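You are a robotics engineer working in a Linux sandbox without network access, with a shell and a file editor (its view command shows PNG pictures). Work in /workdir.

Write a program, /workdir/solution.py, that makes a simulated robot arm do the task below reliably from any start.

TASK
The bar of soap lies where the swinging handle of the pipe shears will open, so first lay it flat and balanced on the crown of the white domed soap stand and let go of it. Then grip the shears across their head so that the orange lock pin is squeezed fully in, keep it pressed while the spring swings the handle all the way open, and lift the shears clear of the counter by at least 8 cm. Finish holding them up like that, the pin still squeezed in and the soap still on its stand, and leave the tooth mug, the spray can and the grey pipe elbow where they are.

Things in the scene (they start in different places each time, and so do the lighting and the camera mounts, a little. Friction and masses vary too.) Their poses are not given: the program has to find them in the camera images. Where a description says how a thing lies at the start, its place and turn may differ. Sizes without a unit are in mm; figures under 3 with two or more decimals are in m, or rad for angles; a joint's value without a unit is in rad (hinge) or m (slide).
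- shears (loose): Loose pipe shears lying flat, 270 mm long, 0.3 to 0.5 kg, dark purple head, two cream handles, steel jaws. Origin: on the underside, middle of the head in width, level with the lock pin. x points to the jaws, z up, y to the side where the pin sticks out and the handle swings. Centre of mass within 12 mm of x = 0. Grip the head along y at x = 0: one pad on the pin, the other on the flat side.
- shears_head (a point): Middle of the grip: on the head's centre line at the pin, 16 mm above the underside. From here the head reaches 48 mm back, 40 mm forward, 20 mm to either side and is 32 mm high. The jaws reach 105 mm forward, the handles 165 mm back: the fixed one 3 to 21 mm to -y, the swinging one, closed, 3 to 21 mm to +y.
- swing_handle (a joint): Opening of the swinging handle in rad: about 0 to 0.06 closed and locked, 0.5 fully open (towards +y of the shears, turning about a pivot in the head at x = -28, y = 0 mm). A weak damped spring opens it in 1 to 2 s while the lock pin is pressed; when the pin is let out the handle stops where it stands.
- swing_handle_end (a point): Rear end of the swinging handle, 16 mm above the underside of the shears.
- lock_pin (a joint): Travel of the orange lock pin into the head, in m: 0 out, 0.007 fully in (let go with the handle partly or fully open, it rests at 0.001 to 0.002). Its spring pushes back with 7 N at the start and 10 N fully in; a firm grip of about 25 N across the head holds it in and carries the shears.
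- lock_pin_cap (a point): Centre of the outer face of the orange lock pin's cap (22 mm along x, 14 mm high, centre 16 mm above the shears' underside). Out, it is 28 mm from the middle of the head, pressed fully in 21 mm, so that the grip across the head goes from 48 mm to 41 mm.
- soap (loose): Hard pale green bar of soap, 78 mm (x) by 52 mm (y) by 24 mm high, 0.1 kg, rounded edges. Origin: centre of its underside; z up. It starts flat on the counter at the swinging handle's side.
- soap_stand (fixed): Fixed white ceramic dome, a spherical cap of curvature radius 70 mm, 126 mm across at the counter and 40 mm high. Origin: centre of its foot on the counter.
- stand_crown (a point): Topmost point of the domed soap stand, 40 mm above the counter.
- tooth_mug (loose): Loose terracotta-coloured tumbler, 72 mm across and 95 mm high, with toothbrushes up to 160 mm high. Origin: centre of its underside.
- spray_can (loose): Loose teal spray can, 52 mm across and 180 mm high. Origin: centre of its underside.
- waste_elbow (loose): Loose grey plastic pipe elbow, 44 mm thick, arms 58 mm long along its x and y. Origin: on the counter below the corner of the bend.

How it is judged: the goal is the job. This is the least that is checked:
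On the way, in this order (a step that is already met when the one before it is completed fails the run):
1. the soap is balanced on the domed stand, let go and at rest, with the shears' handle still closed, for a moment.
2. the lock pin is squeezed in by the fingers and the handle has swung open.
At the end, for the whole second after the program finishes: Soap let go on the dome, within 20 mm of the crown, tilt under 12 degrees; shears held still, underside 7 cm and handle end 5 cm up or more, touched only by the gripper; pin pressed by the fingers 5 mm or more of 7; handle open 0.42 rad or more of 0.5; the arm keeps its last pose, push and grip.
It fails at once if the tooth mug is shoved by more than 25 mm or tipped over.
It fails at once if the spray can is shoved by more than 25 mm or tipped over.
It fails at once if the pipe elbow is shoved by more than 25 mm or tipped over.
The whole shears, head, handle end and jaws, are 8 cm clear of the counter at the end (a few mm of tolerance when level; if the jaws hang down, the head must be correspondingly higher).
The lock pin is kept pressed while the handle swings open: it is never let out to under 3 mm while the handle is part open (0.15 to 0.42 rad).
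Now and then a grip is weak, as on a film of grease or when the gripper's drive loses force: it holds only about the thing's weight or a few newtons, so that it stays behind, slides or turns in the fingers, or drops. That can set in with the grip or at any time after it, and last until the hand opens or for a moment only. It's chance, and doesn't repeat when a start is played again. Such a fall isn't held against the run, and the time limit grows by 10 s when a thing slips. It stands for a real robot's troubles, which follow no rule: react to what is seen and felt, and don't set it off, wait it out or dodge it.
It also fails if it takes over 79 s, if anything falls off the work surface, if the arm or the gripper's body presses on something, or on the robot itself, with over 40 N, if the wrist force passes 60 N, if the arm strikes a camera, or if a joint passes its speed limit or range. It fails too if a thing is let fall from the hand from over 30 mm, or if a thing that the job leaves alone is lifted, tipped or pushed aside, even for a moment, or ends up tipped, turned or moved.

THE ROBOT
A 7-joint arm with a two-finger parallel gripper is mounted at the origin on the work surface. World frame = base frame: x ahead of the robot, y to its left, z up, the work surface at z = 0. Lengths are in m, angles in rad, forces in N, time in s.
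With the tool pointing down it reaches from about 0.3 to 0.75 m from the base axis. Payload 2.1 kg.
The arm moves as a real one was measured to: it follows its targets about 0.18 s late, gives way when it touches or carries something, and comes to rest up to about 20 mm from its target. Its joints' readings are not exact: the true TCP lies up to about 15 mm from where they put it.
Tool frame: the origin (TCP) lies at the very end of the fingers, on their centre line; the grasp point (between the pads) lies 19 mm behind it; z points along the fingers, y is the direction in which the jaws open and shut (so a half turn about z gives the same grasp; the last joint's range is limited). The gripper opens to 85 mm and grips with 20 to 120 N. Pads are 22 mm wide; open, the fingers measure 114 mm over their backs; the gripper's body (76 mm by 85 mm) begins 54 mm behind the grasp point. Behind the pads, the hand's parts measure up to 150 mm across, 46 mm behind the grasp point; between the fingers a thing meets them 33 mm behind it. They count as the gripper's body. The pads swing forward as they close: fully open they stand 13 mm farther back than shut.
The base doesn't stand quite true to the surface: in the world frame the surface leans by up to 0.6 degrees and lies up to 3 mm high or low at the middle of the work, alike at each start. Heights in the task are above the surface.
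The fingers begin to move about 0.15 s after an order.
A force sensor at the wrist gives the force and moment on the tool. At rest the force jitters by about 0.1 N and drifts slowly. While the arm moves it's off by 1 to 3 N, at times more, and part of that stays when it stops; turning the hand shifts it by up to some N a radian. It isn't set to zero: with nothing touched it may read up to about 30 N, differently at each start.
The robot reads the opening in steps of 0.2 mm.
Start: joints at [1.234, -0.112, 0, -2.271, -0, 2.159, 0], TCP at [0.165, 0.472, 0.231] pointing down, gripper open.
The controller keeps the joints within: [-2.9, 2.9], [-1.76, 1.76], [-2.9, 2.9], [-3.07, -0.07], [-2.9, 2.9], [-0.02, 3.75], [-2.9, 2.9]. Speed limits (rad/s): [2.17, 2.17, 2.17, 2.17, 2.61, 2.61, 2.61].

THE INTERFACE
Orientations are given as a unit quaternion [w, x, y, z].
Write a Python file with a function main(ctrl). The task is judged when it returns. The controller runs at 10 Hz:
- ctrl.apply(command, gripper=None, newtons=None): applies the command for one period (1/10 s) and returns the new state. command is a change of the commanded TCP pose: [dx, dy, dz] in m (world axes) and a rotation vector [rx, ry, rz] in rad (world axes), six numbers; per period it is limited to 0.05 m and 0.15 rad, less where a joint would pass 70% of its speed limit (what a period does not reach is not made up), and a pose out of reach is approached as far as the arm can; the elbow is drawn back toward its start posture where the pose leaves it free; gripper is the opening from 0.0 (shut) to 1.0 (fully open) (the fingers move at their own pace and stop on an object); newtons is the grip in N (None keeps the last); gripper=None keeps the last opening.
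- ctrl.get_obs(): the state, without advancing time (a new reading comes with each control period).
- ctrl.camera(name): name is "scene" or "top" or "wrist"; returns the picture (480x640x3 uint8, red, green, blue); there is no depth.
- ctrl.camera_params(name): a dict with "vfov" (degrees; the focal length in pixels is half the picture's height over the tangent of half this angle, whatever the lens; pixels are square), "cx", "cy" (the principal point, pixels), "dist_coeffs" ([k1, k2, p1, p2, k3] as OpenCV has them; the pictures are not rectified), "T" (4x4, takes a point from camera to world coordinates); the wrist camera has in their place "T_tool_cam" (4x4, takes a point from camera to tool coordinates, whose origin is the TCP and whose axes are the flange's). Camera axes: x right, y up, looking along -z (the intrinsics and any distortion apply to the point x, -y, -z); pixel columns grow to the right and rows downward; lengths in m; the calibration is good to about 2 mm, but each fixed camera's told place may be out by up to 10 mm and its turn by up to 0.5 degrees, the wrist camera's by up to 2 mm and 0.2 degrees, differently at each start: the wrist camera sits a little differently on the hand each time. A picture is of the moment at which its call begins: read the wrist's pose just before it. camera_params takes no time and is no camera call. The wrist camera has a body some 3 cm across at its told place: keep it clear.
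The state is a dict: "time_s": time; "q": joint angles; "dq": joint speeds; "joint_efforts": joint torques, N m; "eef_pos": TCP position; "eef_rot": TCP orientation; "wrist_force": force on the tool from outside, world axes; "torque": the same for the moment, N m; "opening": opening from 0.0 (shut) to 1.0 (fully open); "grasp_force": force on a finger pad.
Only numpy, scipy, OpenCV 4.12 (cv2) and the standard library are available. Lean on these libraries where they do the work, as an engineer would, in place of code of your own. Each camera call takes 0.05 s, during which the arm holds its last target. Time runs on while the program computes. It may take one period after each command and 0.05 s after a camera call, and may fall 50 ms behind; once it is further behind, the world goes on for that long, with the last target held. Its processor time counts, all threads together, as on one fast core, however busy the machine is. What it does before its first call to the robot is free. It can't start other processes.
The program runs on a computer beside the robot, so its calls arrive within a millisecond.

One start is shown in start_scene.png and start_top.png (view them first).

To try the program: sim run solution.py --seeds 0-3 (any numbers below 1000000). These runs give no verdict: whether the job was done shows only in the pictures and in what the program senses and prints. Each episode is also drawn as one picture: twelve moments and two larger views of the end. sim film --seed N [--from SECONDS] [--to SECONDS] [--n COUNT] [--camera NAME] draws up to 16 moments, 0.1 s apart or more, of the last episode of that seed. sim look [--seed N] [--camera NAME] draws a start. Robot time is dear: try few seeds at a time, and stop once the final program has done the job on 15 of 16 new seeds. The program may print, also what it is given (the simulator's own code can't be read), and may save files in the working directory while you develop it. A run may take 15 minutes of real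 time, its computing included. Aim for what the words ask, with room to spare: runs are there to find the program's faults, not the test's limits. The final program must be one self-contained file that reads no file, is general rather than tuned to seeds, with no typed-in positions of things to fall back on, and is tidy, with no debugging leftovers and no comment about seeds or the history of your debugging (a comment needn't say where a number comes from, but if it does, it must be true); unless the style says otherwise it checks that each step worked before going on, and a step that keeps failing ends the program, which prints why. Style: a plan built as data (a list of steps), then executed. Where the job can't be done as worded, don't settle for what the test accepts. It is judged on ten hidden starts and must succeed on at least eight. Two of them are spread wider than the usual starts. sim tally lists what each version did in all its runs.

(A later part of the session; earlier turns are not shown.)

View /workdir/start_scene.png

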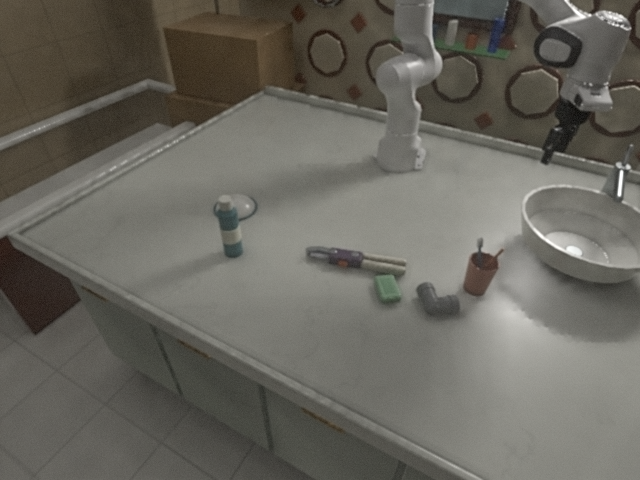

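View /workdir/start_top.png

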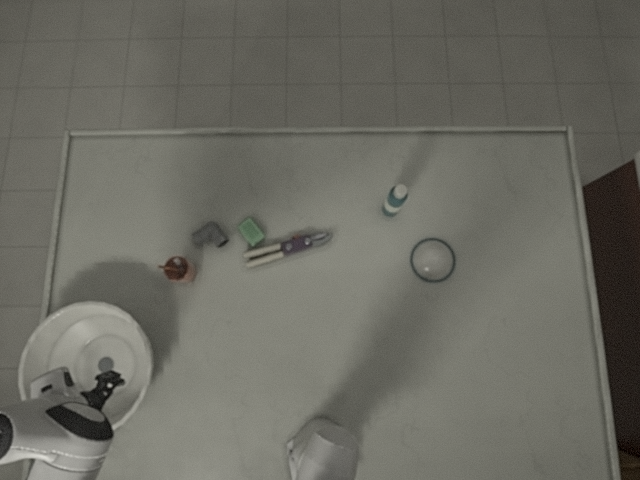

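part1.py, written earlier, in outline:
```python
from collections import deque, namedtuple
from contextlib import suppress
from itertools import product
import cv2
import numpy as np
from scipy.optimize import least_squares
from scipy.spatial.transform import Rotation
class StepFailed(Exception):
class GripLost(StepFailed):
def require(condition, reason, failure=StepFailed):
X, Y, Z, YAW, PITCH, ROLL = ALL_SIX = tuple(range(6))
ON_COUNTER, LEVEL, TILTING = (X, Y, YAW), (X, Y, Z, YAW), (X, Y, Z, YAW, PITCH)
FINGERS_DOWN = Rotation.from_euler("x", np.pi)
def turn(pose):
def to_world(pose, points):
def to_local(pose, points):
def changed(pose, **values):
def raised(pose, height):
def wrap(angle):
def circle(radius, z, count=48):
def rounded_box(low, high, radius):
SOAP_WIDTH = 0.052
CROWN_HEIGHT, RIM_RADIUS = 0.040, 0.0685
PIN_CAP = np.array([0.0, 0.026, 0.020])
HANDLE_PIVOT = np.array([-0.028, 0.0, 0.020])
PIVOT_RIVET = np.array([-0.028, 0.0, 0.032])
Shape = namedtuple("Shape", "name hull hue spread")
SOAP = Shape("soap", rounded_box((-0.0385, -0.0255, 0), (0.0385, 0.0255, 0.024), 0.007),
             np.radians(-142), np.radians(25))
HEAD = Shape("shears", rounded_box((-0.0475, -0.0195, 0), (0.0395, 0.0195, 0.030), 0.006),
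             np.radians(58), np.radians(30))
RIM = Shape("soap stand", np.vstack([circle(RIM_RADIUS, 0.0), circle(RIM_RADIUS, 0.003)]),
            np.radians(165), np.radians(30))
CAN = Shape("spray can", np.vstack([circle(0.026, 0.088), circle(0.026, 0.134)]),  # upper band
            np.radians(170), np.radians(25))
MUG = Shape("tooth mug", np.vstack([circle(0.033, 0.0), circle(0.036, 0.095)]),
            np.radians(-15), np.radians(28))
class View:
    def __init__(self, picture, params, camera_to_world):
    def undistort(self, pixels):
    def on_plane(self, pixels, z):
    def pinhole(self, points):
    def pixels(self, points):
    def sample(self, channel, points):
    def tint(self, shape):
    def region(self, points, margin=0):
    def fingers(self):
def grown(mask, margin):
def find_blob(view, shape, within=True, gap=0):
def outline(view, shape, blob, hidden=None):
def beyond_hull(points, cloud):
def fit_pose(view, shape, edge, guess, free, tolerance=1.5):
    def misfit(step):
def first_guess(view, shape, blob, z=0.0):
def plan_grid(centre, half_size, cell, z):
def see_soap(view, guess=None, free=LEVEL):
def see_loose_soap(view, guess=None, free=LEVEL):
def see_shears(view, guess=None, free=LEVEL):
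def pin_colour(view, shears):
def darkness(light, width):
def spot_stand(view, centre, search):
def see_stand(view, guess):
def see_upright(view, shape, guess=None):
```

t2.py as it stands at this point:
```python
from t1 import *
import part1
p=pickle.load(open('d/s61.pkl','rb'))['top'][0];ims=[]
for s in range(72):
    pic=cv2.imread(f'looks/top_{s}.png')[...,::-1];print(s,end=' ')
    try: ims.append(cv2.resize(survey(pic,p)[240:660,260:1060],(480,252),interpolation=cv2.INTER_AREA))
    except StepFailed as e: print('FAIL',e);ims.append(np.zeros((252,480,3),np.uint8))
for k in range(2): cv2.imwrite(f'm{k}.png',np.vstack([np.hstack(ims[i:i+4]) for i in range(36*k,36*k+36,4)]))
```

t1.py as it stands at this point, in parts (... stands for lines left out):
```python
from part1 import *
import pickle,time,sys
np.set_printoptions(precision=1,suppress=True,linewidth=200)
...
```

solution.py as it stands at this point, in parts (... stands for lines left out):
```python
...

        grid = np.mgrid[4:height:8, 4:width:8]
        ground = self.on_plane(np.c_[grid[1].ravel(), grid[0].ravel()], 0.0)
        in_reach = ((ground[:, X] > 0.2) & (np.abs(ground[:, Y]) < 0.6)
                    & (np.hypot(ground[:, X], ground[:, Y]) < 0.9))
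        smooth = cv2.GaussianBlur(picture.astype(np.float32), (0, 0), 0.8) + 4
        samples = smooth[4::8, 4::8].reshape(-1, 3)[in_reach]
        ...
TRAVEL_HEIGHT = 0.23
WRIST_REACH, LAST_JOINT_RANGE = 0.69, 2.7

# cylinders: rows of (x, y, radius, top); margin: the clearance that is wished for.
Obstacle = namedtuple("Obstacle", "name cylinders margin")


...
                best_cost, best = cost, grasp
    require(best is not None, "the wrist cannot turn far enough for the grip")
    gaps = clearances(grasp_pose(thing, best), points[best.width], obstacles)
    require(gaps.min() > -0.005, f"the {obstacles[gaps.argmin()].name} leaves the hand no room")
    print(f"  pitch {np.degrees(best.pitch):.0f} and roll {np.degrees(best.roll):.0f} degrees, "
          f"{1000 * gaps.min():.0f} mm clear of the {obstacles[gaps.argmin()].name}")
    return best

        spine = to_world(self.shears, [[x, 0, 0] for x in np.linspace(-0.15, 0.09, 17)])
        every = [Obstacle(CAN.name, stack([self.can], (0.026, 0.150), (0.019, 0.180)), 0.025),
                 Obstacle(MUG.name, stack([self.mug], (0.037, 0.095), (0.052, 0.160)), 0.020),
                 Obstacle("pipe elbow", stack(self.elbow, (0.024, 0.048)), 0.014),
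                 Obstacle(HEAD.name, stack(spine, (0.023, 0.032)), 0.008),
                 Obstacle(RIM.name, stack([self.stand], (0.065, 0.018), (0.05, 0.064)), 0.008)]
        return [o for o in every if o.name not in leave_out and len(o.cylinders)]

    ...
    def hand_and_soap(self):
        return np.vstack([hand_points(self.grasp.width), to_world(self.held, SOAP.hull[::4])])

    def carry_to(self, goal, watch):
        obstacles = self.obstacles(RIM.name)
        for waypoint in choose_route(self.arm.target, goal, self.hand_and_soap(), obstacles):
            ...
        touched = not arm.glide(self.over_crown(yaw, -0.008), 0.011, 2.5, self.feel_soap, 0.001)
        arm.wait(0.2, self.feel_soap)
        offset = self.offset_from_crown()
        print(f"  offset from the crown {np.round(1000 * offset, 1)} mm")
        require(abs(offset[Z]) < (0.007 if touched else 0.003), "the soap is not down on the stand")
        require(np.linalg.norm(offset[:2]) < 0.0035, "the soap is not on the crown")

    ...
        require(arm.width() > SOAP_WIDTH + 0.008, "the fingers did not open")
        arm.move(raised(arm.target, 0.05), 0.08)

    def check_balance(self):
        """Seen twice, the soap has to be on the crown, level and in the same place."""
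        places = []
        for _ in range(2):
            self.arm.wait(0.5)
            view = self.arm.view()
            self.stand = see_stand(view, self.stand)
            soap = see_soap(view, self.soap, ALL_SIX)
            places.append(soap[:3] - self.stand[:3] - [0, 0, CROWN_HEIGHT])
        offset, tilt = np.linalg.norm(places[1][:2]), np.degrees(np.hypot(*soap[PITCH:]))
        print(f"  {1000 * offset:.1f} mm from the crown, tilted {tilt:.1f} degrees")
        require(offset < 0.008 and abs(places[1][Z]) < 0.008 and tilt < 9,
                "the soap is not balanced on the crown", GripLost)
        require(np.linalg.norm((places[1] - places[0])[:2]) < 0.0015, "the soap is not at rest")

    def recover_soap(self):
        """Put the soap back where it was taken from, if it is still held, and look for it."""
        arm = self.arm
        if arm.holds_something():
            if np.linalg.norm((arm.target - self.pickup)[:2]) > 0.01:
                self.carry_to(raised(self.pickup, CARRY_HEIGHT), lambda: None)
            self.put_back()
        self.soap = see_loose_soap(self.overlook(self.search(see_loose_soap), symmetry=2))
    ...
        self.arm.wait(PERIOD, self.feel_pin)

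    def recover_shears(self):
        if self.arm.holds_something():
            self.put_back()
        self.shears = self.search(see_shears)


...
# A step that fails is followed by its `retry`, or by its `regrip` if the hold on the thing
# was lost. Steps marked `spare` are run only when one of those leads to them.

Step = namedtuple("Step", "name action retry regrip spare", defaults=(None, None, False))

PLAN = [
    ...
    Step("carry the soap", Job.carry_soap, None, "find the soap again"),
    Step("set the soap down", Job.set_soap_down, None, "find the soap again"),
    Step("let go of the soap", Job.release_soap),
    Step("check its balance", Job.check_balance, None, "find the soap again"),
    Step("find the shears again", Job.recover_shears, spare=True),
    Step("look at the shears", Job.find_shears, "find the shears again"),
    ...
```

```bash
cd /workdir; python3 - <<'E'
s=open('solution.py').read()
def rep(a,b):
    global s
    assert s.count(a)==1,(s.count(a),a)
    s=s.replace(a,b)
rep("(np.abs(ground[:, Y]) < 0.6)","(np.abs(ground[:, Y]) < 0.66)")
rep("ground[:, Y]) < 0.9))","ground[:, Y]) < 0.92))")
rep('''# cylinders: rows of (x, y, radius, top); margin: the clearance that is wished for.
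Obstacle = namedtuple("Obstacle", "name cylinders margin")''','''# cylinders: rows of (x, y, radius, top); margin: the clearance that is wished for;
# spare: how much wider than the real thing the cylinders and the hand's points may be.
Obstacle = namedtuple("Obstacle", "name cylinders margin spare", defaults=(0.005,))''')
rep('''    require(gaps.min() > -0.005, f"the {obstacles[gaps.argmin()].name} leaves the hand no room")
''','''    for gap, obstacle in zip(gaps, obstacles):
        require(gap > -obstacle.spare, f"the hand has no room beside the {obstacle.name}")
''')
rep('''                 Obstacle(MUG.name, stack([self.mug], (0.037, 0.095), (0.052, 0.160)), 0.020),
                 Obstacle("pipe elbow", stack(self.elbow, (0.024, 0.048)), 0.014),
                 Obstacle(HEAD.name, stack(spine, (0.023, 0.032)), 0.008),
                 Obstacle(RIM.name, stack([self.stand], (0.065, 0.018), (0.05, 0.064)), 0.008)]''','''                 Obstacle(MUG.name, stack([self.mug], (0.037, 0.095)), 0.020),
                 Obstacle("toothbrushes", stack([self.mug], (0.052, 0.160)), 0.014, 0.030),
                 Obstacle("pipe elbow", stack(self.elbow, (0.024, 0.048)), 0.014, 0.010),
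                 Obstacle(HEAD.name, stack(spine, (0.023, 0.032)), 0.008, 0.020),
                 Obstacle(RIM.name, stack([self.stand], (0.065, 0.018), (0.05, 0.064)), 0.008,
                          0.020)]''')
rep('''        print(f"  offset from the crown {np.round(1000 * offset, 1)} mm")
''','')
a=s.index("    def check_balance");b=s.index("    def recover_soap")
s=s[:a]+'''    def check_balance(self):
        """The soap has to be seen on the crown, level, and twice running in the same place."""
        previous = np.full(3, np.inf)
        for _ in range(6):
            self.arm.wait(0.5)
            view = self.arm.view()
            self.stand = see_stand(view, self.stand)
            soap = see_soap(view, self.soap, ALL_SIX)
            offset = soap[:3] - self.stand[:3] - [0, 0, CROWN_HEIGHT]
            aside, tilt = np.linalg.norm(offset[:2]), np.degrees(np.hypot(*soap[PITCH:]))
            require(aside < 0.007 and abs(offset[Z]) < 0.009 and tilt < 10,
                    "the soap is not balanced on the crown")
            if np.linalg.norm((offset - previous)[:2]) < 0.001:
                print(f"  {1000 * aside:.1f} mm from the crown, tilted {tilt:.0f} degrees")
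                return
            previous = offset
        raise StepFailed("the soap does not come to rest")

'''+s[b:]
rep('''                self.carry_to(raised(self.pickup, CARRY_HEIGHT), lambda: None)''','''                arm.move(raised(arm.target, 0.025), 0.08)
                self.carry_to(raised(self.pickup, CARRY_HEIGHT))''')
rep("def carry_to(self, goal, watch):","def carry_to(self, goal, watch=lambda: None):")
rep('''        if self.arm.holds_something():
            self.put_back()
        self.shears''','''        """Put the shears down if they are still held, let a swing finish, and look for them."""
        if self.arm.holds_something():
            self.put_back()
            with suppress(StepFailed):
                self.await_handle()
        self.shears''')
rep('Job.check_balance, None, "find the soap again")','Job.check_balance, "find the soap again")')
rep("defaults=(None, None, False))","defaults=(None, None, False))")
open('solution.py','w').write(s)
E
awk 'length>100{print FILENAME": "FNR}' solution.py; sed -n '/^# -* the arm/,$p' solution.py
```

```bash
cd /workdir; for s in $(seq 72 171); do f=$(sim look --seed $s --camera top | awk '{print $2}'); mv $f looks/top_$s.png; done; sed -i 's/from part1 import/from solution import/' t1.py; sed -i 's/range(72)/range(172)/; s/for k in range(2): cv2.imwrite.*/ims=[cv2.resize(i,(280,147),interpolation=cv2.INTER_AREA) for i in ims[72:]]+[np.zeros((147,280,3),np.uint8)]*5;cv2.imwrite("m0.png",np.vstack([np.hstack(ims[i:i+7]) for i in range(0,105,7)]))/' t2.py; python3 t2.py > t2.txt; grep FAIL t2.txt; grep -o "pin [-0-9. ]*" t2.txt | sort | head -4
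```

View /workdir/m0.png

```text
solution.py: 396
solution.py: 803
solution.py: 1014
# ---------------------------------------------------------------- the arm

FULL_OPENING = 0.085
PERIOD = 0.1
# The arm's links in Craig's convention (a, d, twist in quarter turns), and how far each
# joint's target may be led to overcome its friction (joints 1 and 3 would start to hunt).
LINKS = [(0, 0.333, 0), (0, 0, -1), (0, 0.316, 1), (0.0825, 0, 1), (-0.0825, 0.384, -1),
         (0, 0, 1), (0.088, 0, 1)]
JOINT_SLACK = np.array([0.0, 0.0045, 0.0, 0.010, 0.004, 0.017, 0.012])


def jacobian(joints, hand):
    """How the six numbers of the hand's pose change with each joint."""
    origin, axes, columns = np.zeros(3), Rotation.identity(), []
    for (a, d, twist), angle in zip(LINKS, joints):
        origin = origin + axes.apply([a, 0, 0])
        axes = axes * Rotation.from_euler("XZ", [twist * np.pi / 2, angle])
        axis = axes.apply([0, 0, 1])
        origin = origin + d * axis
        columns.append(np.r_[np.cross(axis, hand[:3] - origin), axis])
    matrix = np.transpose(columns)
    angle_axes = [[0, 0, 1], [-np.sin(hand[YAW]), np.cos(hand[YAW]), 0], turn(hand).apply([1, 0, 0])]
    matrix[3:] = np.linalg.solve(np.transpose(angle_axes), matrix[3:])
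    return matrix


class Arm:
    """Smooth moves, with a trim that works off the arm's sag and joint friction."""

    def __init__(self, ctrl):
        self.ctrl = ctrl
        self.state = ctrl.get_obs()
        self.target = np.zeros(6)
        self.home = self.target = self.sent = self.pose()
        self.trim, self.error = np.zeros(6), np.zeros(6)
        self.lead = np.zeros(7)
        self.recent = deque([self.target] * 3, maxlen=3)
        self.jaws = (None, None)

    def rotation(self):
        return Rotation.from_quat(self.state["eef_rot"], scalar_first=True)

    def pose(self):
        angles = (self.rotation() * FINGERS_DOWN.inv()).as_euler("ZYX")
        angles[0] = self.target[YAW] + wrap(angles[0] - self.target[YAW])
        return np.r_[self.state["eef_pos"], angles]

    def width(self):
        return self.state["opening"] * FULL_OPENING

    def force(self):
        return np.array(self.state["wrist_force"])

    def view(self, camera="wrist"):
        self.state = self.ctrl.get_obs()
        params = self.ctrl.camera_params(camera)
        if camera != "wrist":
            return View(self.ctrl.camera(camera), params, np.asarray(params["T"]))
        tool = np.eye(4)
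        tool[:3, :3], tool[:3, 3] = self.rotation().as_matrix(), self.state["eef_pos"]
        return View(self.ctrl.camera(camera), params, tool @ params["T_tool_cam"])

    def tick(self, target=None, gain=0.0):
        """One control period; with a gain, the trim is updated.

        A PI term compares the pose with the targets of 0.2 s ago, and each joint is led
        through its slack in the direction in which it has to go."""
        target = self.target if target is None else target
        pose = self.pose()
        error = np.average(self.recent, axis=0, weights=(1, 2, 1)) - pose
        if gain:
            matrix = jacobian(self.state["q"], pose)
            wanted = np.linalg.pinv(matrix) @ (4 * (target - self.target) + 0.3 * error)
            lead = np.clip(self.lead + wanted, -JOINT_SLACK, JOINT_SLACK)
            change = gain * (error + 2 * (error - self.error)) + matrix @ (lead - self.lead)
            limit = np.repeat([0.05, 0.1], 3)
            self.trim, self.lead = np.clip(self.trim + change, -limit, limit), lead
        self.recent.append(self.target)
        self.target, self.error = target, error
        goal = self.target + self.trim
        swing = (turn(goal) * turn(self.sent).inv()).as_rotvec()
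        self.state = self.ctrl.apply(np.r_[goal[:3] - self.sent[:3], swing], *self.jaws)
        self.sent = goal

    def wait(self, seconds, watch=lambda: None):
        for _ in range(round(seconds / PERIOD)):
            self.tick()
            watch()

    def halt(self):
        self.target = self.pose()
        self.recent.extend([self.target] * 3)
        self.tick()

    def glide(self, goal, speed, max_force, watch=lambda: None, settle=None):
        """Move in a straight line and, if a tolerance is given, settle within it.

        Returns False if the hand met more than max_force and stopped there."""
        start, rest_force = self.target, self.force()
        seconds = max(np.linalg.norm(goal[:3] - start[:3]) / speed,
                      np.linalg.norm(goal[3:] - start[3:]) / 0.85)
        shares = np.linspace(0, 1, int(np.ceil(seconds / PERIOD)) + 4)[1:]
        gain = 0.2 if speed < 0.15 else 0.12
        schedule = [(start + s * s * (3 - 2 * s) * (goal - start), gain) for s in shares]
        schedule += [(goal, 0.2)] * (25 if settle else 0)
        on_target = 0
        for count, (target, gain) in enumerate(schedule):
            self.tick(target, gain)
            if np.linalg.norm(self.force() - rest_force) > max_force:
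                self.halt()
                return False
            watch()
            if count >= len(shares):
                error = goal - self.pose()
                near = np.linalg.norm(error[:3]) < settle and np.abs(error[3:]).max() < 0.02
                on_target = on_target + 1 if near else 0
                if on_target == 3:
                    break
        return True

    def move(self, goal, speed=0.3, **options):
        require(self.glide(goal, speed, 22.0, **options), "the hand ran into something")
        if options.get("settle"):
            require(np.linalg.norm((goal - self.pose())[:3]) < 0.01,
                    "the arm cannot reach its target")

    def set_jaws(self, width, newtons=None):
        self.jaws = (width / FULL_OPENING, newtons)

    def wait_for_jaws(self):
        self.wait(0.3)
        for _ in range(15):
            before = self.width()
            self.tick()
            if abs(self.width() - before) < 0.0003:
                break

    def holds_something(self):
        """Stop, and tell whether the fingers, told to shut, are kept apart."""
        self.halt()
        self.wait_for_jaws()
        return self.jaws[0] == 0 and self.width() > 0.015


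# ---------------------------------------------------------------- keeping clear

TRAVEL_HEIGHT = 0.23
WRIST_REACH, LAST_JOINT_RANGE = 0.69, 2.7

# cylinders: rows of (x, y, radius, top); margin: the clearance that is wished for;
# spare: how much wider than the real thing the cylinders and the hand's points may be.
Obstacle = namedtuple("Obstacle", "name cylinders margin spare", defaults=(0.005,))


def hand_points(width):
    """Points on the outside of the hand, in its own frame (z up along the hand)."""
    half = width / 2

    def box(x, y, z):
        edge = np.linspace(-1, 1, 5)
        return [(a * x, b * y, z) for a in edge for b in edge if max(abs(a), abs(b)) == 1]

    sections = [(0.011, half + 0.0145, 0.003), (0.011, half + 0.0145, 0.020),
                (0.014, half + 0.0145, 0.040), (0.014, half + 0.0325, 0.056),
                (0.014, half + 0.0335, 0.072), (0.014, 0.069, 0.090), (0.014, 0.069, 0.118),
                (0.020, half + 0.016, 0.056), (0.038, 0.043, 0.073), (0.038, 0.043, 0.110)]
    return np.vstack([box(*section) for section in sections]
                     + [circle(0.046, z, 16) for z in (0.140, 0.170)]
                     + [circle(0.050, z, 20) for z in (0.182, 0.220)]
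                     + [circle(0.035, z, 12) + [0.042, -0.042, 0] for z in (0.182, 0.220)]
                     + [circle(0.020, z, 12) + [-0.078, 0.006, 0] for z in (0.122, 0.160)])


def wrist_centre(hand):
    """Where the arm's sixth joint is: behind the hand and offset towards the base."""
    up = turn(hand).apply([0, 0, 1])
    top = hand[:3] + 0.28 * up
    inward = -top * [1, 1, 0]
    inward -= up * (inward @ up)
    return top + 0.088 * inward / np.linalg.norm(inward)


def clearances(hand, points, obstacles):
    """Distance from the hand and wrist to each obstacle. Raising the hand never lessens it."""
    points = np.vstack([to_world(hand, points), wrist_centre(hand) + circle(0.07, -0.06, 12)])
    gaps = []
    for obstacle in obstacles:
        x, y, radius, top = obstacle.cylinders.T[:, :, None]
        beside, above = np.hypot(points[:, X] - x, points[:, Y] - y) - radius, points[:, Z] - top
        gaps.append(np.where(above < 0, beside, np.hypot(np.maximum(beside, 0), above)).min())
    return np.array(gaps)


def risk(hand, points, obstacles):
    """A cost for coming down to this pose from above: too close, or too far out."""
    margins = np.array([obstacle.margin for obstacle in obstacles])
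    short = np.maximum(margins - clearances(hand, points, obstacles), 0)
    stretch = np.linalg.norm(wrist_centre(changed(hand, z=TRAVEL_HEIGHT)) - [0, 0, 0.333])
    return np.sum((short / 0.005) ** 2) + (max(stretch - WRIST_REACH, 0) / 0.005) ** 2


def hand_yaw(thing, yaw):
    """The yaw, give or take whole turns, that keeps the last joint nearest its middle."""
    bearing = np.arctan2(thing[Y], thing[X])
    return bearing + wrap(yaw - bearing)


# How to take hold of a thing. point: where the pads' centre line passes, in its frame;
# tips: height of the fingertips over its underside; the rest are choices, best first
# (leans are pitch and roll, slides are along the thing, widths are openings for the approach).
Hold = namedtuple("Hold", "point tips leans half_turns slides widths")
Grasp = namedtuple("Grasp", "hold pitch roll half_turn slide width")
SOAP_HOLD = Hold(
    point=(0, 0, 0.012), tips=0.0035,
    leans=np.radians([(0, 0), (10, 0), (-10, 0), (20, 0), (-20, 0), (0, 6), (0, -6)]),
    half_turns=(0, 1), slides=(0, 0.007, -0.007, 0.014, -0.014), widths=(0.070, 0.063))
SHEARS_HOLD = Hold(
    point=(0, 0.004, 0.016), tips=0.005,
    leans=np.radians([(pitch, 0) for pitch in (0, 10, -10, 20, -20, 30, -30)]),
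    half_turns=(0,), slides=(0,), widths=(0.070, 0.065, 0.060))


def grasp_pose(thing, grasp):
    hold, pitch = grasp.hold, grasp.pitch
    point = to_world(thing, np.add(hold.point, [grasp.slide, 0, 0]))
    hand = np.r_[point, hand_yaw(thing, thing[YAW] + grasp.half_turn * np.pi), pitch, grasp.roll]
    corner = 0.011 * abs(np.sin(pitch)) + grasp.width / 2 * abs(np.sin(grasp.roll))
    depth = (hold.point[Z] - hold.tips - corner) / np.cos(pitch)
    hand[:3] = to_world(hand, [0, 0, -depth - 0.003])  # the part-open pads stand back a little
    return hand


def choose_grasp(thing, hold, obstacles):
    """The plainest grasp that keeps the hand clear, leaning it if need be."""
    points = {width: hand_points(width) for width in hold.widths}
    best_cost, best = np.inf, None
    bearing = np.arctan2(thing[Y], thing[X])
    for lean, *rest in product(hold.leans, hold.half_turns, hold.slides, hold.widths):
        grasp = Grasp(hold, *lean, *rest)
        twist = abs(wrap(thing[YAW] + grasp.half_turn * np.pi - bearing))
        cost = ((grasp.pitch / 0.3) ** 2 + (grasp.roll / 0.06) ** 2 + (grasp.slide / 0.012) ** 2
                + 120 * (hold.widths[0] - grasp.width) + twist)
        if twist < LAST_JOINT_RANGE and cost < best_cost:
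            cost += risk(grasp_pose(thing, grasp), points[grasp.width], obstacles)
            if cost < best_cost:
                best_cost, best = cost, grasp
    require(best is not None, "the wrist cannot turn far enough for the grip")
    gaps = clearances(grasp_pose(thing, best), points[best.width], obstacles)
    for gap, obstacle in zip(gaps, obstacles):
        require(gap > -obstacle.spare, f"the hand has no room beside the {obstacle.name}")
    print(f"  pitch {np.degrees(best.pitch):.0f} and roll {np.degrees(best.roll):.0f} degrees, "
          f"{1000 * gaps.min():.0f} mm clear of the {obstacles[gaps.argmin()].name}")
    return best


def choose_route(start, goal, points, obstacles):
    """Waypoints to the goal: low, so that a slip is a short fall, unless things are in the way."""
    margins = np.array([obstacle.margin for obstacle in obstacles]) + 0.015
    at_ends = np.minimum(clearances(start, points, obstacles), clearances(goal, points, obstacles))
    needed = np.minimum(margins, at_ends - 0.002)
    routes = [[goal]]
    for inward, share in product((0.08, 0.16), (0.5, 0.0)):
        via = start + share * (goal - start)
        via[:2] *= 1 - inward / np.linalg.norm(via[:2])
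        if np.linalg.norm(via[:2]) > 0.38:
            routes.append([via, goal])
    for route in routes:
        poses = np.vstack([np.linspace(a, b, 25) for a, b in zip([start] + route, route)])
        if all(np.all(clearances(pose, points, obstacles) > needed) for pose in poses):
            return route
    return [changed(start, z=TRAVEL_HEIGHT), changed(goal, z=TRAVEL_HEIGHT), goal]


# ---------------------------------------------------------------- the steps

SOAP_NEWTONS, SHEARS_NEWTONS = 40.0, 70.0
CARRY_HEIGHT = 0.065
LIFT_HEIGHT = 0.115
OPEN_HANDLE = 0.445
# The opening read with the pin fully in: 41 mm less the give of the pads under the grip.
SQUEEZED_WIDTH = 0.039


class Job:
    """What is known of the scene, and the steps that act on it."""

    def __init__(self, ctrl):
        self.arm = Arm(ctrl)
        self.soap = self.shears = self.stand = self.can = self.mug = self.elbow = None
        self.counter = None  # height of the counter as the wrist camera finds it
        self.grasp = None
        self.pickup = None  # the hand's pose when it last closed on something
        self.held = None  # pose of the held thing relative to the hand
        self.first_grip = None  # picture of the shears just gripped, and their rivet in it

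    # -- helpers

    def obstacles(self, *leave_out):
        def stack(places, *sizes):
            return np.array([[place[X], place[Y], radius, self.counter + top]
                             for place in places for radius, top in sizes])

        spine = to_world(self.shears, [[x, 0, 0] for x in np.linspace(-0.15, 0.09, 17)])
        every = [Obstacle(CAN.name, stack([self.can], (0.026, 0.150), (0.019, 0.180)), 0.025),
                 Obstacle(MUG.name, stack([self.mug], (0.037, 0.095)), 0.020),
                 Obstacle("toothbrushes", stack([self.mug], (0.052, 0.160)), 0.014, 0.030),
                 Obstacle("pipe elbow", stack(self.elbow, (0.024, 0.048)), 0.014, 0.010),
                 Obstacle(HEAD.name, stack(spine, (0.023, 0.032)), 0.008, 0.020),
                 Obstacle(RIM.name, stack([self.stand], (0.065, 0.018), (0.05, 0.064)), 0.008,
                          0.020)]
        return [o for o in every if o.name not in leave_out and len(o.cylinders)]

    def rise(self):
        if self.arm.target[Z] < TRAVEL_HEIGHT - 0.005:
            self.arm.move(changed(self.arm.target, z=TRAVEL_HEIGHT), 0.22)

    def overlook(self, thing, symmetry=1):
        """The wrist camera's view of a thing and its neighbours from high above."""
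        self.rise()
        bearing = np.arctan2(thing[Y], thing[X])
        twist = wrap(symmetry * (thing[YAW] - bearing)) / symmetry
< truncated lines 325-332 >
...     for attribute, shape in (("can", CAN), ("mug", MUG)):
            known = getattr(self, attribute)
            column, row = view.pixels(known[None, :3])[0]
            if 50 < column < 590 and 40 < row < 340:
                with suppress(StepFailed):
                    seen = see_upright(view, shape, known)
                    if np.linalg.norm(seen - known) < 0.012:
                        setattr(self, attribute, seen)

    def reach_for(self, thing, see):
        """Bring the open fingers down round a thing, measuring it again on the way."""
        arm = self.arm
        arm.set_jaws(self.grasp.width)
        hand = grasp_pose(thing, self.grasp)
        arm.move(changed(hand, z=TRAVEL_HEIGHT))
        for _ in range(3):
            arm.move(raised(hand, 0.052), 0.13, settle=0.003)
            thing = see(arm.view(), thing)
            hand = grasp_pose(thing, self.grasp)
            arm.move(raised(hand, 0.034), 0.035)
            if not arm.glide(hand, 0.03, 4.5, settle=0.0015):
                if arm.pose()[Z] > hand[Z] + 0.004:
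                    print("  a finger came down on something")
                    continue
                arm.move(raised(arm.target, 0.004), 0.02, settle=0.0015)
            self.pickup = arm.target
            return thing
        raise StepFailed("the fingers do not get down on both sides")

    def in_hand(self, thing):
        """A thing's pose relative to the hand; it lies between the pads, so only pitch counts."""
        hand = self.arm.pose()
        up = (turn(hand).inv() * turn(thing)).apply([0, 0, 1])
        return np.r_[to_local(hand, thing[:3]), 0, np.arctan2(up[X], up[Z]), 0]

    def held_pose(self):
        hand = self.arm.pose()
        return np.r_[to_world(hand, self.held[:3]), hand[YAW], hand[PITCH] + self.held[PITCH],
                     hand[ROLL]]

    def put_back(self):
        """Lower what is in the hand to where it was picked up, or until it rests on something."""
        self.arm.glide(self.pickup, 0.08, 12.0, settle=0.003)

    def search(self, see):
        """Let go, and find a thing that is no longer where it was with any of the cameras."""
        if self.grasp:
            self.arm.set_jaws(self.grasp.width)
            self.arm.wait_for_jaws()
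        self.rise()
        self.arm.wait(0.3)
        for camera, free in (("wrist", LEVEL), ("top", ON_COUNTER), ("scene", ON_COUNTER)):
            with suppress(StepFailed):
                return see(self.arm.view(camera), None, free)
        self.arm.move(self.arm.home)
        self.arm.wait(0.3)
        return see(self.arm.view("top"), None, ON_COUNTER)

    # -- the soap

    def survey(self):
        view = self.arm.view("top")
        self.soap = see_soap(view, None, ON_COUNTER)
        self.shears = see_shears(view, None, ON_COUNTER)
        self.stand = spot_stand(view, np.array([0.55, 0.0, 0.0]), 0.45)
        self.can, self.mug = see_upright(view, CAN), see_upright(view, MUG)
        known = [to_world(pose, hull) for pose, hull in (
            (self.soap, SOAP.hull), (self.stand, RIM.hull), (self.mug, MUG.hull),
            (self.can, np.vstack([CAN.hull, circle(0.026, 0.0)])),
            (self.shears, rounded_box((-0.165, -0.025, 0), (0.105, 0.025, 0.03), 0.002)))]
        self.elbow = spot_elbow(view, self.soap, known)

    def refine_map(self):
        """Move the rough map to where the wrist camera, and so the hand, finds things."""
        view = self.overlook(self.soap, symmetry=2)
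        soap = see_soap(view)
        shift = soap[:3] - self.soap[:3]
        require(np.linalg.norm(shift) < 0.06, "the cameras disagree on where the soap is")
        for pose in (self.shears, self.stand, self.can, self.mug, self.elbow):
            pose[..., :3] += shift
        self.soap, self.counter = soap, soap[Z]
        self.update_bystanders(view)
        with suppress(StepFailed):
            self.shears = see_shears(view, self.shears, ON_COUNTER)

    def grip_soap(self):
        arm = self.arm
        near_stand = np.linalg.norm((self.soap - self.stand)[:2]) < 0.08
        self.grasp = choose_grasp(self.soap, SOAP_HOLD,
                                  self.obstacles(RIM.name if near_stand else None))
        self.soap = self.reach_for(self.soap, see_loose_soap)
        arm.set_jaws(0.0, SOAP_NEWTONS)
        arm.wait_for_jaws()
        self.feel_soap()
        require(arm.state["grasp_force"] > SOAP_NEWTONS / 2, "the grip is weak", GripLost)
        self.held = self.in_hand(self.soap)
        self.held[Y] = 0

    def feel_soap(self):
        require(abs(self.arm.width() - SOAP_WIDTH) < 0.005,
                f"the fingers are {1000 * self.arm.width():.0f} mm apart, not on the soap", GripLost)

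    def watch_soap(self):
        """Measure the soap in the hand. Its tilt is taken over only if it has clearly turned."""
        view, expected = self.arm.view(), self.held_pose()
        try:
            soap = see_soap(view, expected, TILTING)
            if abs(soap[PITCH] - expected[PITCH]) < np.radians(4):
                soap = see_soap(view, expected, LEVEL)
        except StepFailed as failure:
            raise GripLost(str(failure)) from failure
        self.held = self.in_hand(soap)
        require(np.linalg.norm(self.held[:3]) < 0.035 and abs(self.held[PITCH]) < np.radians(38),
                "the soap has slid or turned too far in the hand", GripLost)
        return view, soap

    def lift_soap(self):
        height = max(self.counter + CARRY_HEIGHT - self.soap[Z], 0.025)
        self.arm.move(raised(self.arm.target, height), 0.08, watch=self.feel_soap)
        self.arm.wait(0.2, self.feel_soap)
        self.watch_soap()

    def over_crown(self, yaw, gap):
        """The hand's pose that has the soap level, centred and a gap above the crown."""
        hand = np.array([0, 0, 0, yaw, -self.held[PITCH], 0])
        hand[:3] = self.stand[:3] + [0, 0, CROWN_HEIGHT + gap] - to_world(hand, self.held[:3])
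        return hand

    def hand_and_soap(self):
        return np.vstack([hand_points(self.grasp.width), to_world(self.held, SOAP.hull[::4])])

    def carry_to(self, goal, watch=lambda: None):
        obstacles = self.obstacles(RIM.name)
        for waypoint in choose_route(self.arm.target, goal, self.hand_and_soap(), obstacles):
            self.arm.move(waypoint, 0.18, watch=watch)

    def carry_soap(self):
        points, obstacles = self.hand_and_soap(), self.obstacles(RIM.name)
        yaws = np.arctan2(self.stand[Y], self.stand[X]) + np.linspace(-1.6, 1.6, 17)
        yaw = min(yaws, key=lambda yaw: risk(self.over_crown(yaw, 0), points, obstacles)
                  + abs(yaw - self.arm.target[YAW]))
        self.carry_to(self.over_crown(yaw, CARRY_HEIGHT - CROWN_HEIGHT), self.feel_soap)
        self.arm.wait(0.4, self.feel_soap)

    def offset_from_crown(self):
        view, soap = self.watch_soap()
        self.stand = see_stand(view, self.stand)
        return soap[:3] - self.stand[:3] - [0, 0, CROWN_HEIGHT]

    def set_soap_down(self):
        arm, yaw = self.arm, self.arm.target[YAW]
        self.offset_from_crown()
        for _ in range(3):
            arm.move(self.over_crown(yaw, 0.010), 0.03, watch=self.feel_soap, settle=0.0016)
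            if np.linalg.norm(self.offset_from_crown()[:2]) < 0.002:
                break
        touched = not arm.glide(self.over_crown(yaw, -0.008), 0.011, 2.5, self.feel_soap, 0.001)
        arm.wait(0.2, self.feel_soap)
        offset = self.offset_from_crown()
        require(abs(offset[Z]) < (0.007 if touched else 0.003), "the soap is not down on the stand")
        require(np.linalg.norm(offset[:2]) < 0.0035, "the soap is not on the crown")

    def release_soap(self):
        arm = self.arm
        self.soap = changed(self.held_pose(), pitch=0, roll=0)
        arm.set_jaws(SOAP_HOLD.widths[0])
        arm.wait_for_jaws()
        require(arm.width() > SOAP_WIDTH + 0.008, "the fingers did not open")
        arm.move(raised(arm.target, 0.05), 0.08)

    def check_balance(self):
        """The soap has to be seen on the crown, level, and twice running in the same place."""
        previous = np.full(3, np.inf)
        for _ in range(6):
            self.arm.wait(0.5)
            view = self.arm.view()
            self.stand = see_stand(view, self.stand)
            soap = see_soap(view, self.soap, ALL_SIX)
            offset = soap[:3] - self.stand[:3] - [0, 0, CROWN_HEIGHT]
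            aside, tilt = np.linalg.norm(offset[:2]), np.degrees(np.hypot(*soap[PITCH:]))
            require(aside < 0.007 and abs(offset[Z]) < 0.009 and tilt < 10,
                    "the soap is not balanced on the crown")
            if np.linalg.norm((offset - previous)[:2]) < 0.001:
                print(f"  {1000 * aside:.1f} mm from the crown, tilted {tilt:.0f} degrees")
                return
            previous = offset
        raise StepFailed("the soap does not come to rest")

    def recover_soap(self):
        """Put the soap back where it was taken from, if it is still held, and look for it."""
        arm = self.arm
        if arm.holds_something():
            if np.linalg.norm((arm.target - self.pickup)[:2]) > 0.01:
                arm.move(raised(arm.target, 0.025), 0.08)
                self.carry_to(raised(self.pickup, CARRY_HEIGHT))
            self.put_back()
        self.soap = see_loose_soap(self.overlook(self.search(see_loose_soap), symmetry=2))

    # -- the shears

    def find_shears(self):
        view = self.overlook(self.shears)
        shears = see_shears(view)
        require(pin_colour(view, shears) > 0.05, "the lock pin cannot be seen")
        self.shears = shears
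        self.update_bystanders(view)

    def feel_pin(self, most_out=0.0012):
        out = self.arm.width() - SQUEEZED_WIDTH
        require(out > -0.003, "the shears are not in the hand", GripLost)
        require(out < most_out, f"the pin is {1000 * out:.1f} mm short of fully in", GripLost)

    def feel_pin_unlocked(self):
        """While the handle swings, the hand is not opened unless the pin is out already."""
        self.feel_pin(most_out=0.0045)

    def squeeze_pin(self):
        arm = self.arm
        self.grasp = choose_grasp(self.shears, SHEARS_HOLD, self.obstacles(HEAD.name))
        self.shears = self.reach_for(self.shears, see_shears)
        self.held = self.in_hand(self.shears)
        self.held[Y] = 0
        arm.set_jaws(0.0, SHEARS_NEWTONS)
        arm.wait_for_jaws()
        self.feel_pin_unlocked()
        view = arm.view()
        with suppress(StepFailed):
            self.held = self.in_hand(see_shears(view, self.held_pose()))
        self.first_grip = (view, view.pixels(to_world(self.held_pose(), [PIVOT_RIVET]))[0])

    def await_handle(self):
        angles = [0.0]
        while min(angles[-2:]) < OPEN_HANDLE:
            require(len(angles) < 10, f"the handle stays at {angles[-1]:.2f} rad")
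            self.arm.wait(0.3, self.feel_pin_unlocked)
            angles.append(see_handle(self.arm.view(), self.held_pose()))
        print(f"  handle open {angles[-1]:.2f} rad")
        self.feel_pin()

    def lift_shears(self):
        self.arm.move(raised(self.pickup, LIFT_HEIGHT), 0.08, watch=self.feel_pin_unlocked,
                      settle=0.005)

    def check_hold(self):
        """Seen twice, the shears have to be open and to sit in the hand as they first did."""
        first, rivet = self.first_grip
        views = []
        for _ in range(2):
            self.arm.wait(0.4, self.feel_pin)
            views.append(self.arm.view())
            require(head_shift(first, views[-1], rivet) < 3.5,
                    "the shears have slid or turned in the hand", GripLost)
        require(head_shift(*views, rivet) < 1.5, "the shears are slipping", GripLost)
        angle = see_handle(views[-1], self.held_pose())
        height = self.held_pose()[Z] - self.shears[Z]
        print(f"  {1000 * height:.0f} mm up, handle open {angle:.2f} rad, "
              f"fingers {1000 * self.arm.width():.1f} mm apart")
        require(height > 0.095, "the shears are not high enough")
        require(angle >= OPEN_HANDLE, f"the handle is open only {angle:.2f} rad")
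        self.arm.wait(PERIOD, self.feel_pin)

    def recover_shears(self):
        """Put the shears down if they are still held, let a swing finish, and look for them."""
        if self.arm.holds_something():
            self.put_back()
            with suppress(StepFailed):
                self.await_handle()
        self.shears = self.search(see_shears)


# ---------------------------------------------------------------- the plan
# A step that fails is followed by its `retry`, or by its `regrip` if the hold on the thing
# was lost. Steps marked `spare` are run only when one of those leads to them.

Step = namedtuple("Step", "name action retry regrip spare", defaults=(None, None, False))

PLAN = [
    Step("survey the counter", Job.survey),
    Step("refine the map", Job.refine_map),
    Step("find the soap again", Job.recover_soap, spare=True),
    Step("grip the soap", Job.grip_soap, "find the soap again", "find the soap again"),
    Step("lift the soap", Job.lift_soap, "find the soap again", "find the soap again"),
    Step("carry the soap", Job.carry_soap, None, "find the soap again"),
    Step("set the soap down", Job.set_soap_down, None, "find the soap again"),
    Step("let go of the soap", Job.release_soap),
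    Step("check its balance", Job.check_balance, "find the soap again"),
    Step("find the shears again", Job.recover_shears, spare=True),
    Step("look at the shears", Job.find_shears, "find the shears again"),
    Step("squeeze the pin", Job.squeeze_pin, "find the shears again", "find the shears again"),
    Step("free the handle", Job.lift_shears, None, "find the shears again", spare=True),
    Step("let the handle swing", Job.await_handle, "free the handle", "find the shears again"),
    Step("lift the shears", Job.lift_shears, None, "find the shears again"),
    Step("check the hold", Job.check_hold, "lift the shears", "find the shears again"),
]
MAX_FAILURES = 4


def main(ctrl):
    job = Job(ctrl)
    names = [step.name for step in PLAN]
    failures = dict.fromkeys(names, 0)
    index = 0
    while index < len(PLAN):
        step = PLAN[index]
        print(f"{job.arm.state['time_s']:5.1f} s  {step.name}")
        try:
            step.action(job)
        except StepFailed as failure:
            print(f"  failed: {failure}")
            failures[step.name] += 1
            if failures[step.name] == MAX_FAILURES:
                print(f"Giving up: '{step.name}' failed {MAX_FAILURES} times, last because {failure}.")
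                return
            resume = step.regrip if isinstance(failure, GripLost) else step.retry
            index = names.index(resume or step.name)
        else:
            index += 1
            while index < len(PLAN) and PLAN[index].spare:
                index += 1
    print(f"{job.arm.state['time_s']:5.1f} s  done")
```

```text
pin 0.04 -0.01 
pin 0.05 -0.01 
pin 0.05 -0.01 
pin 0.05 -0.01
```

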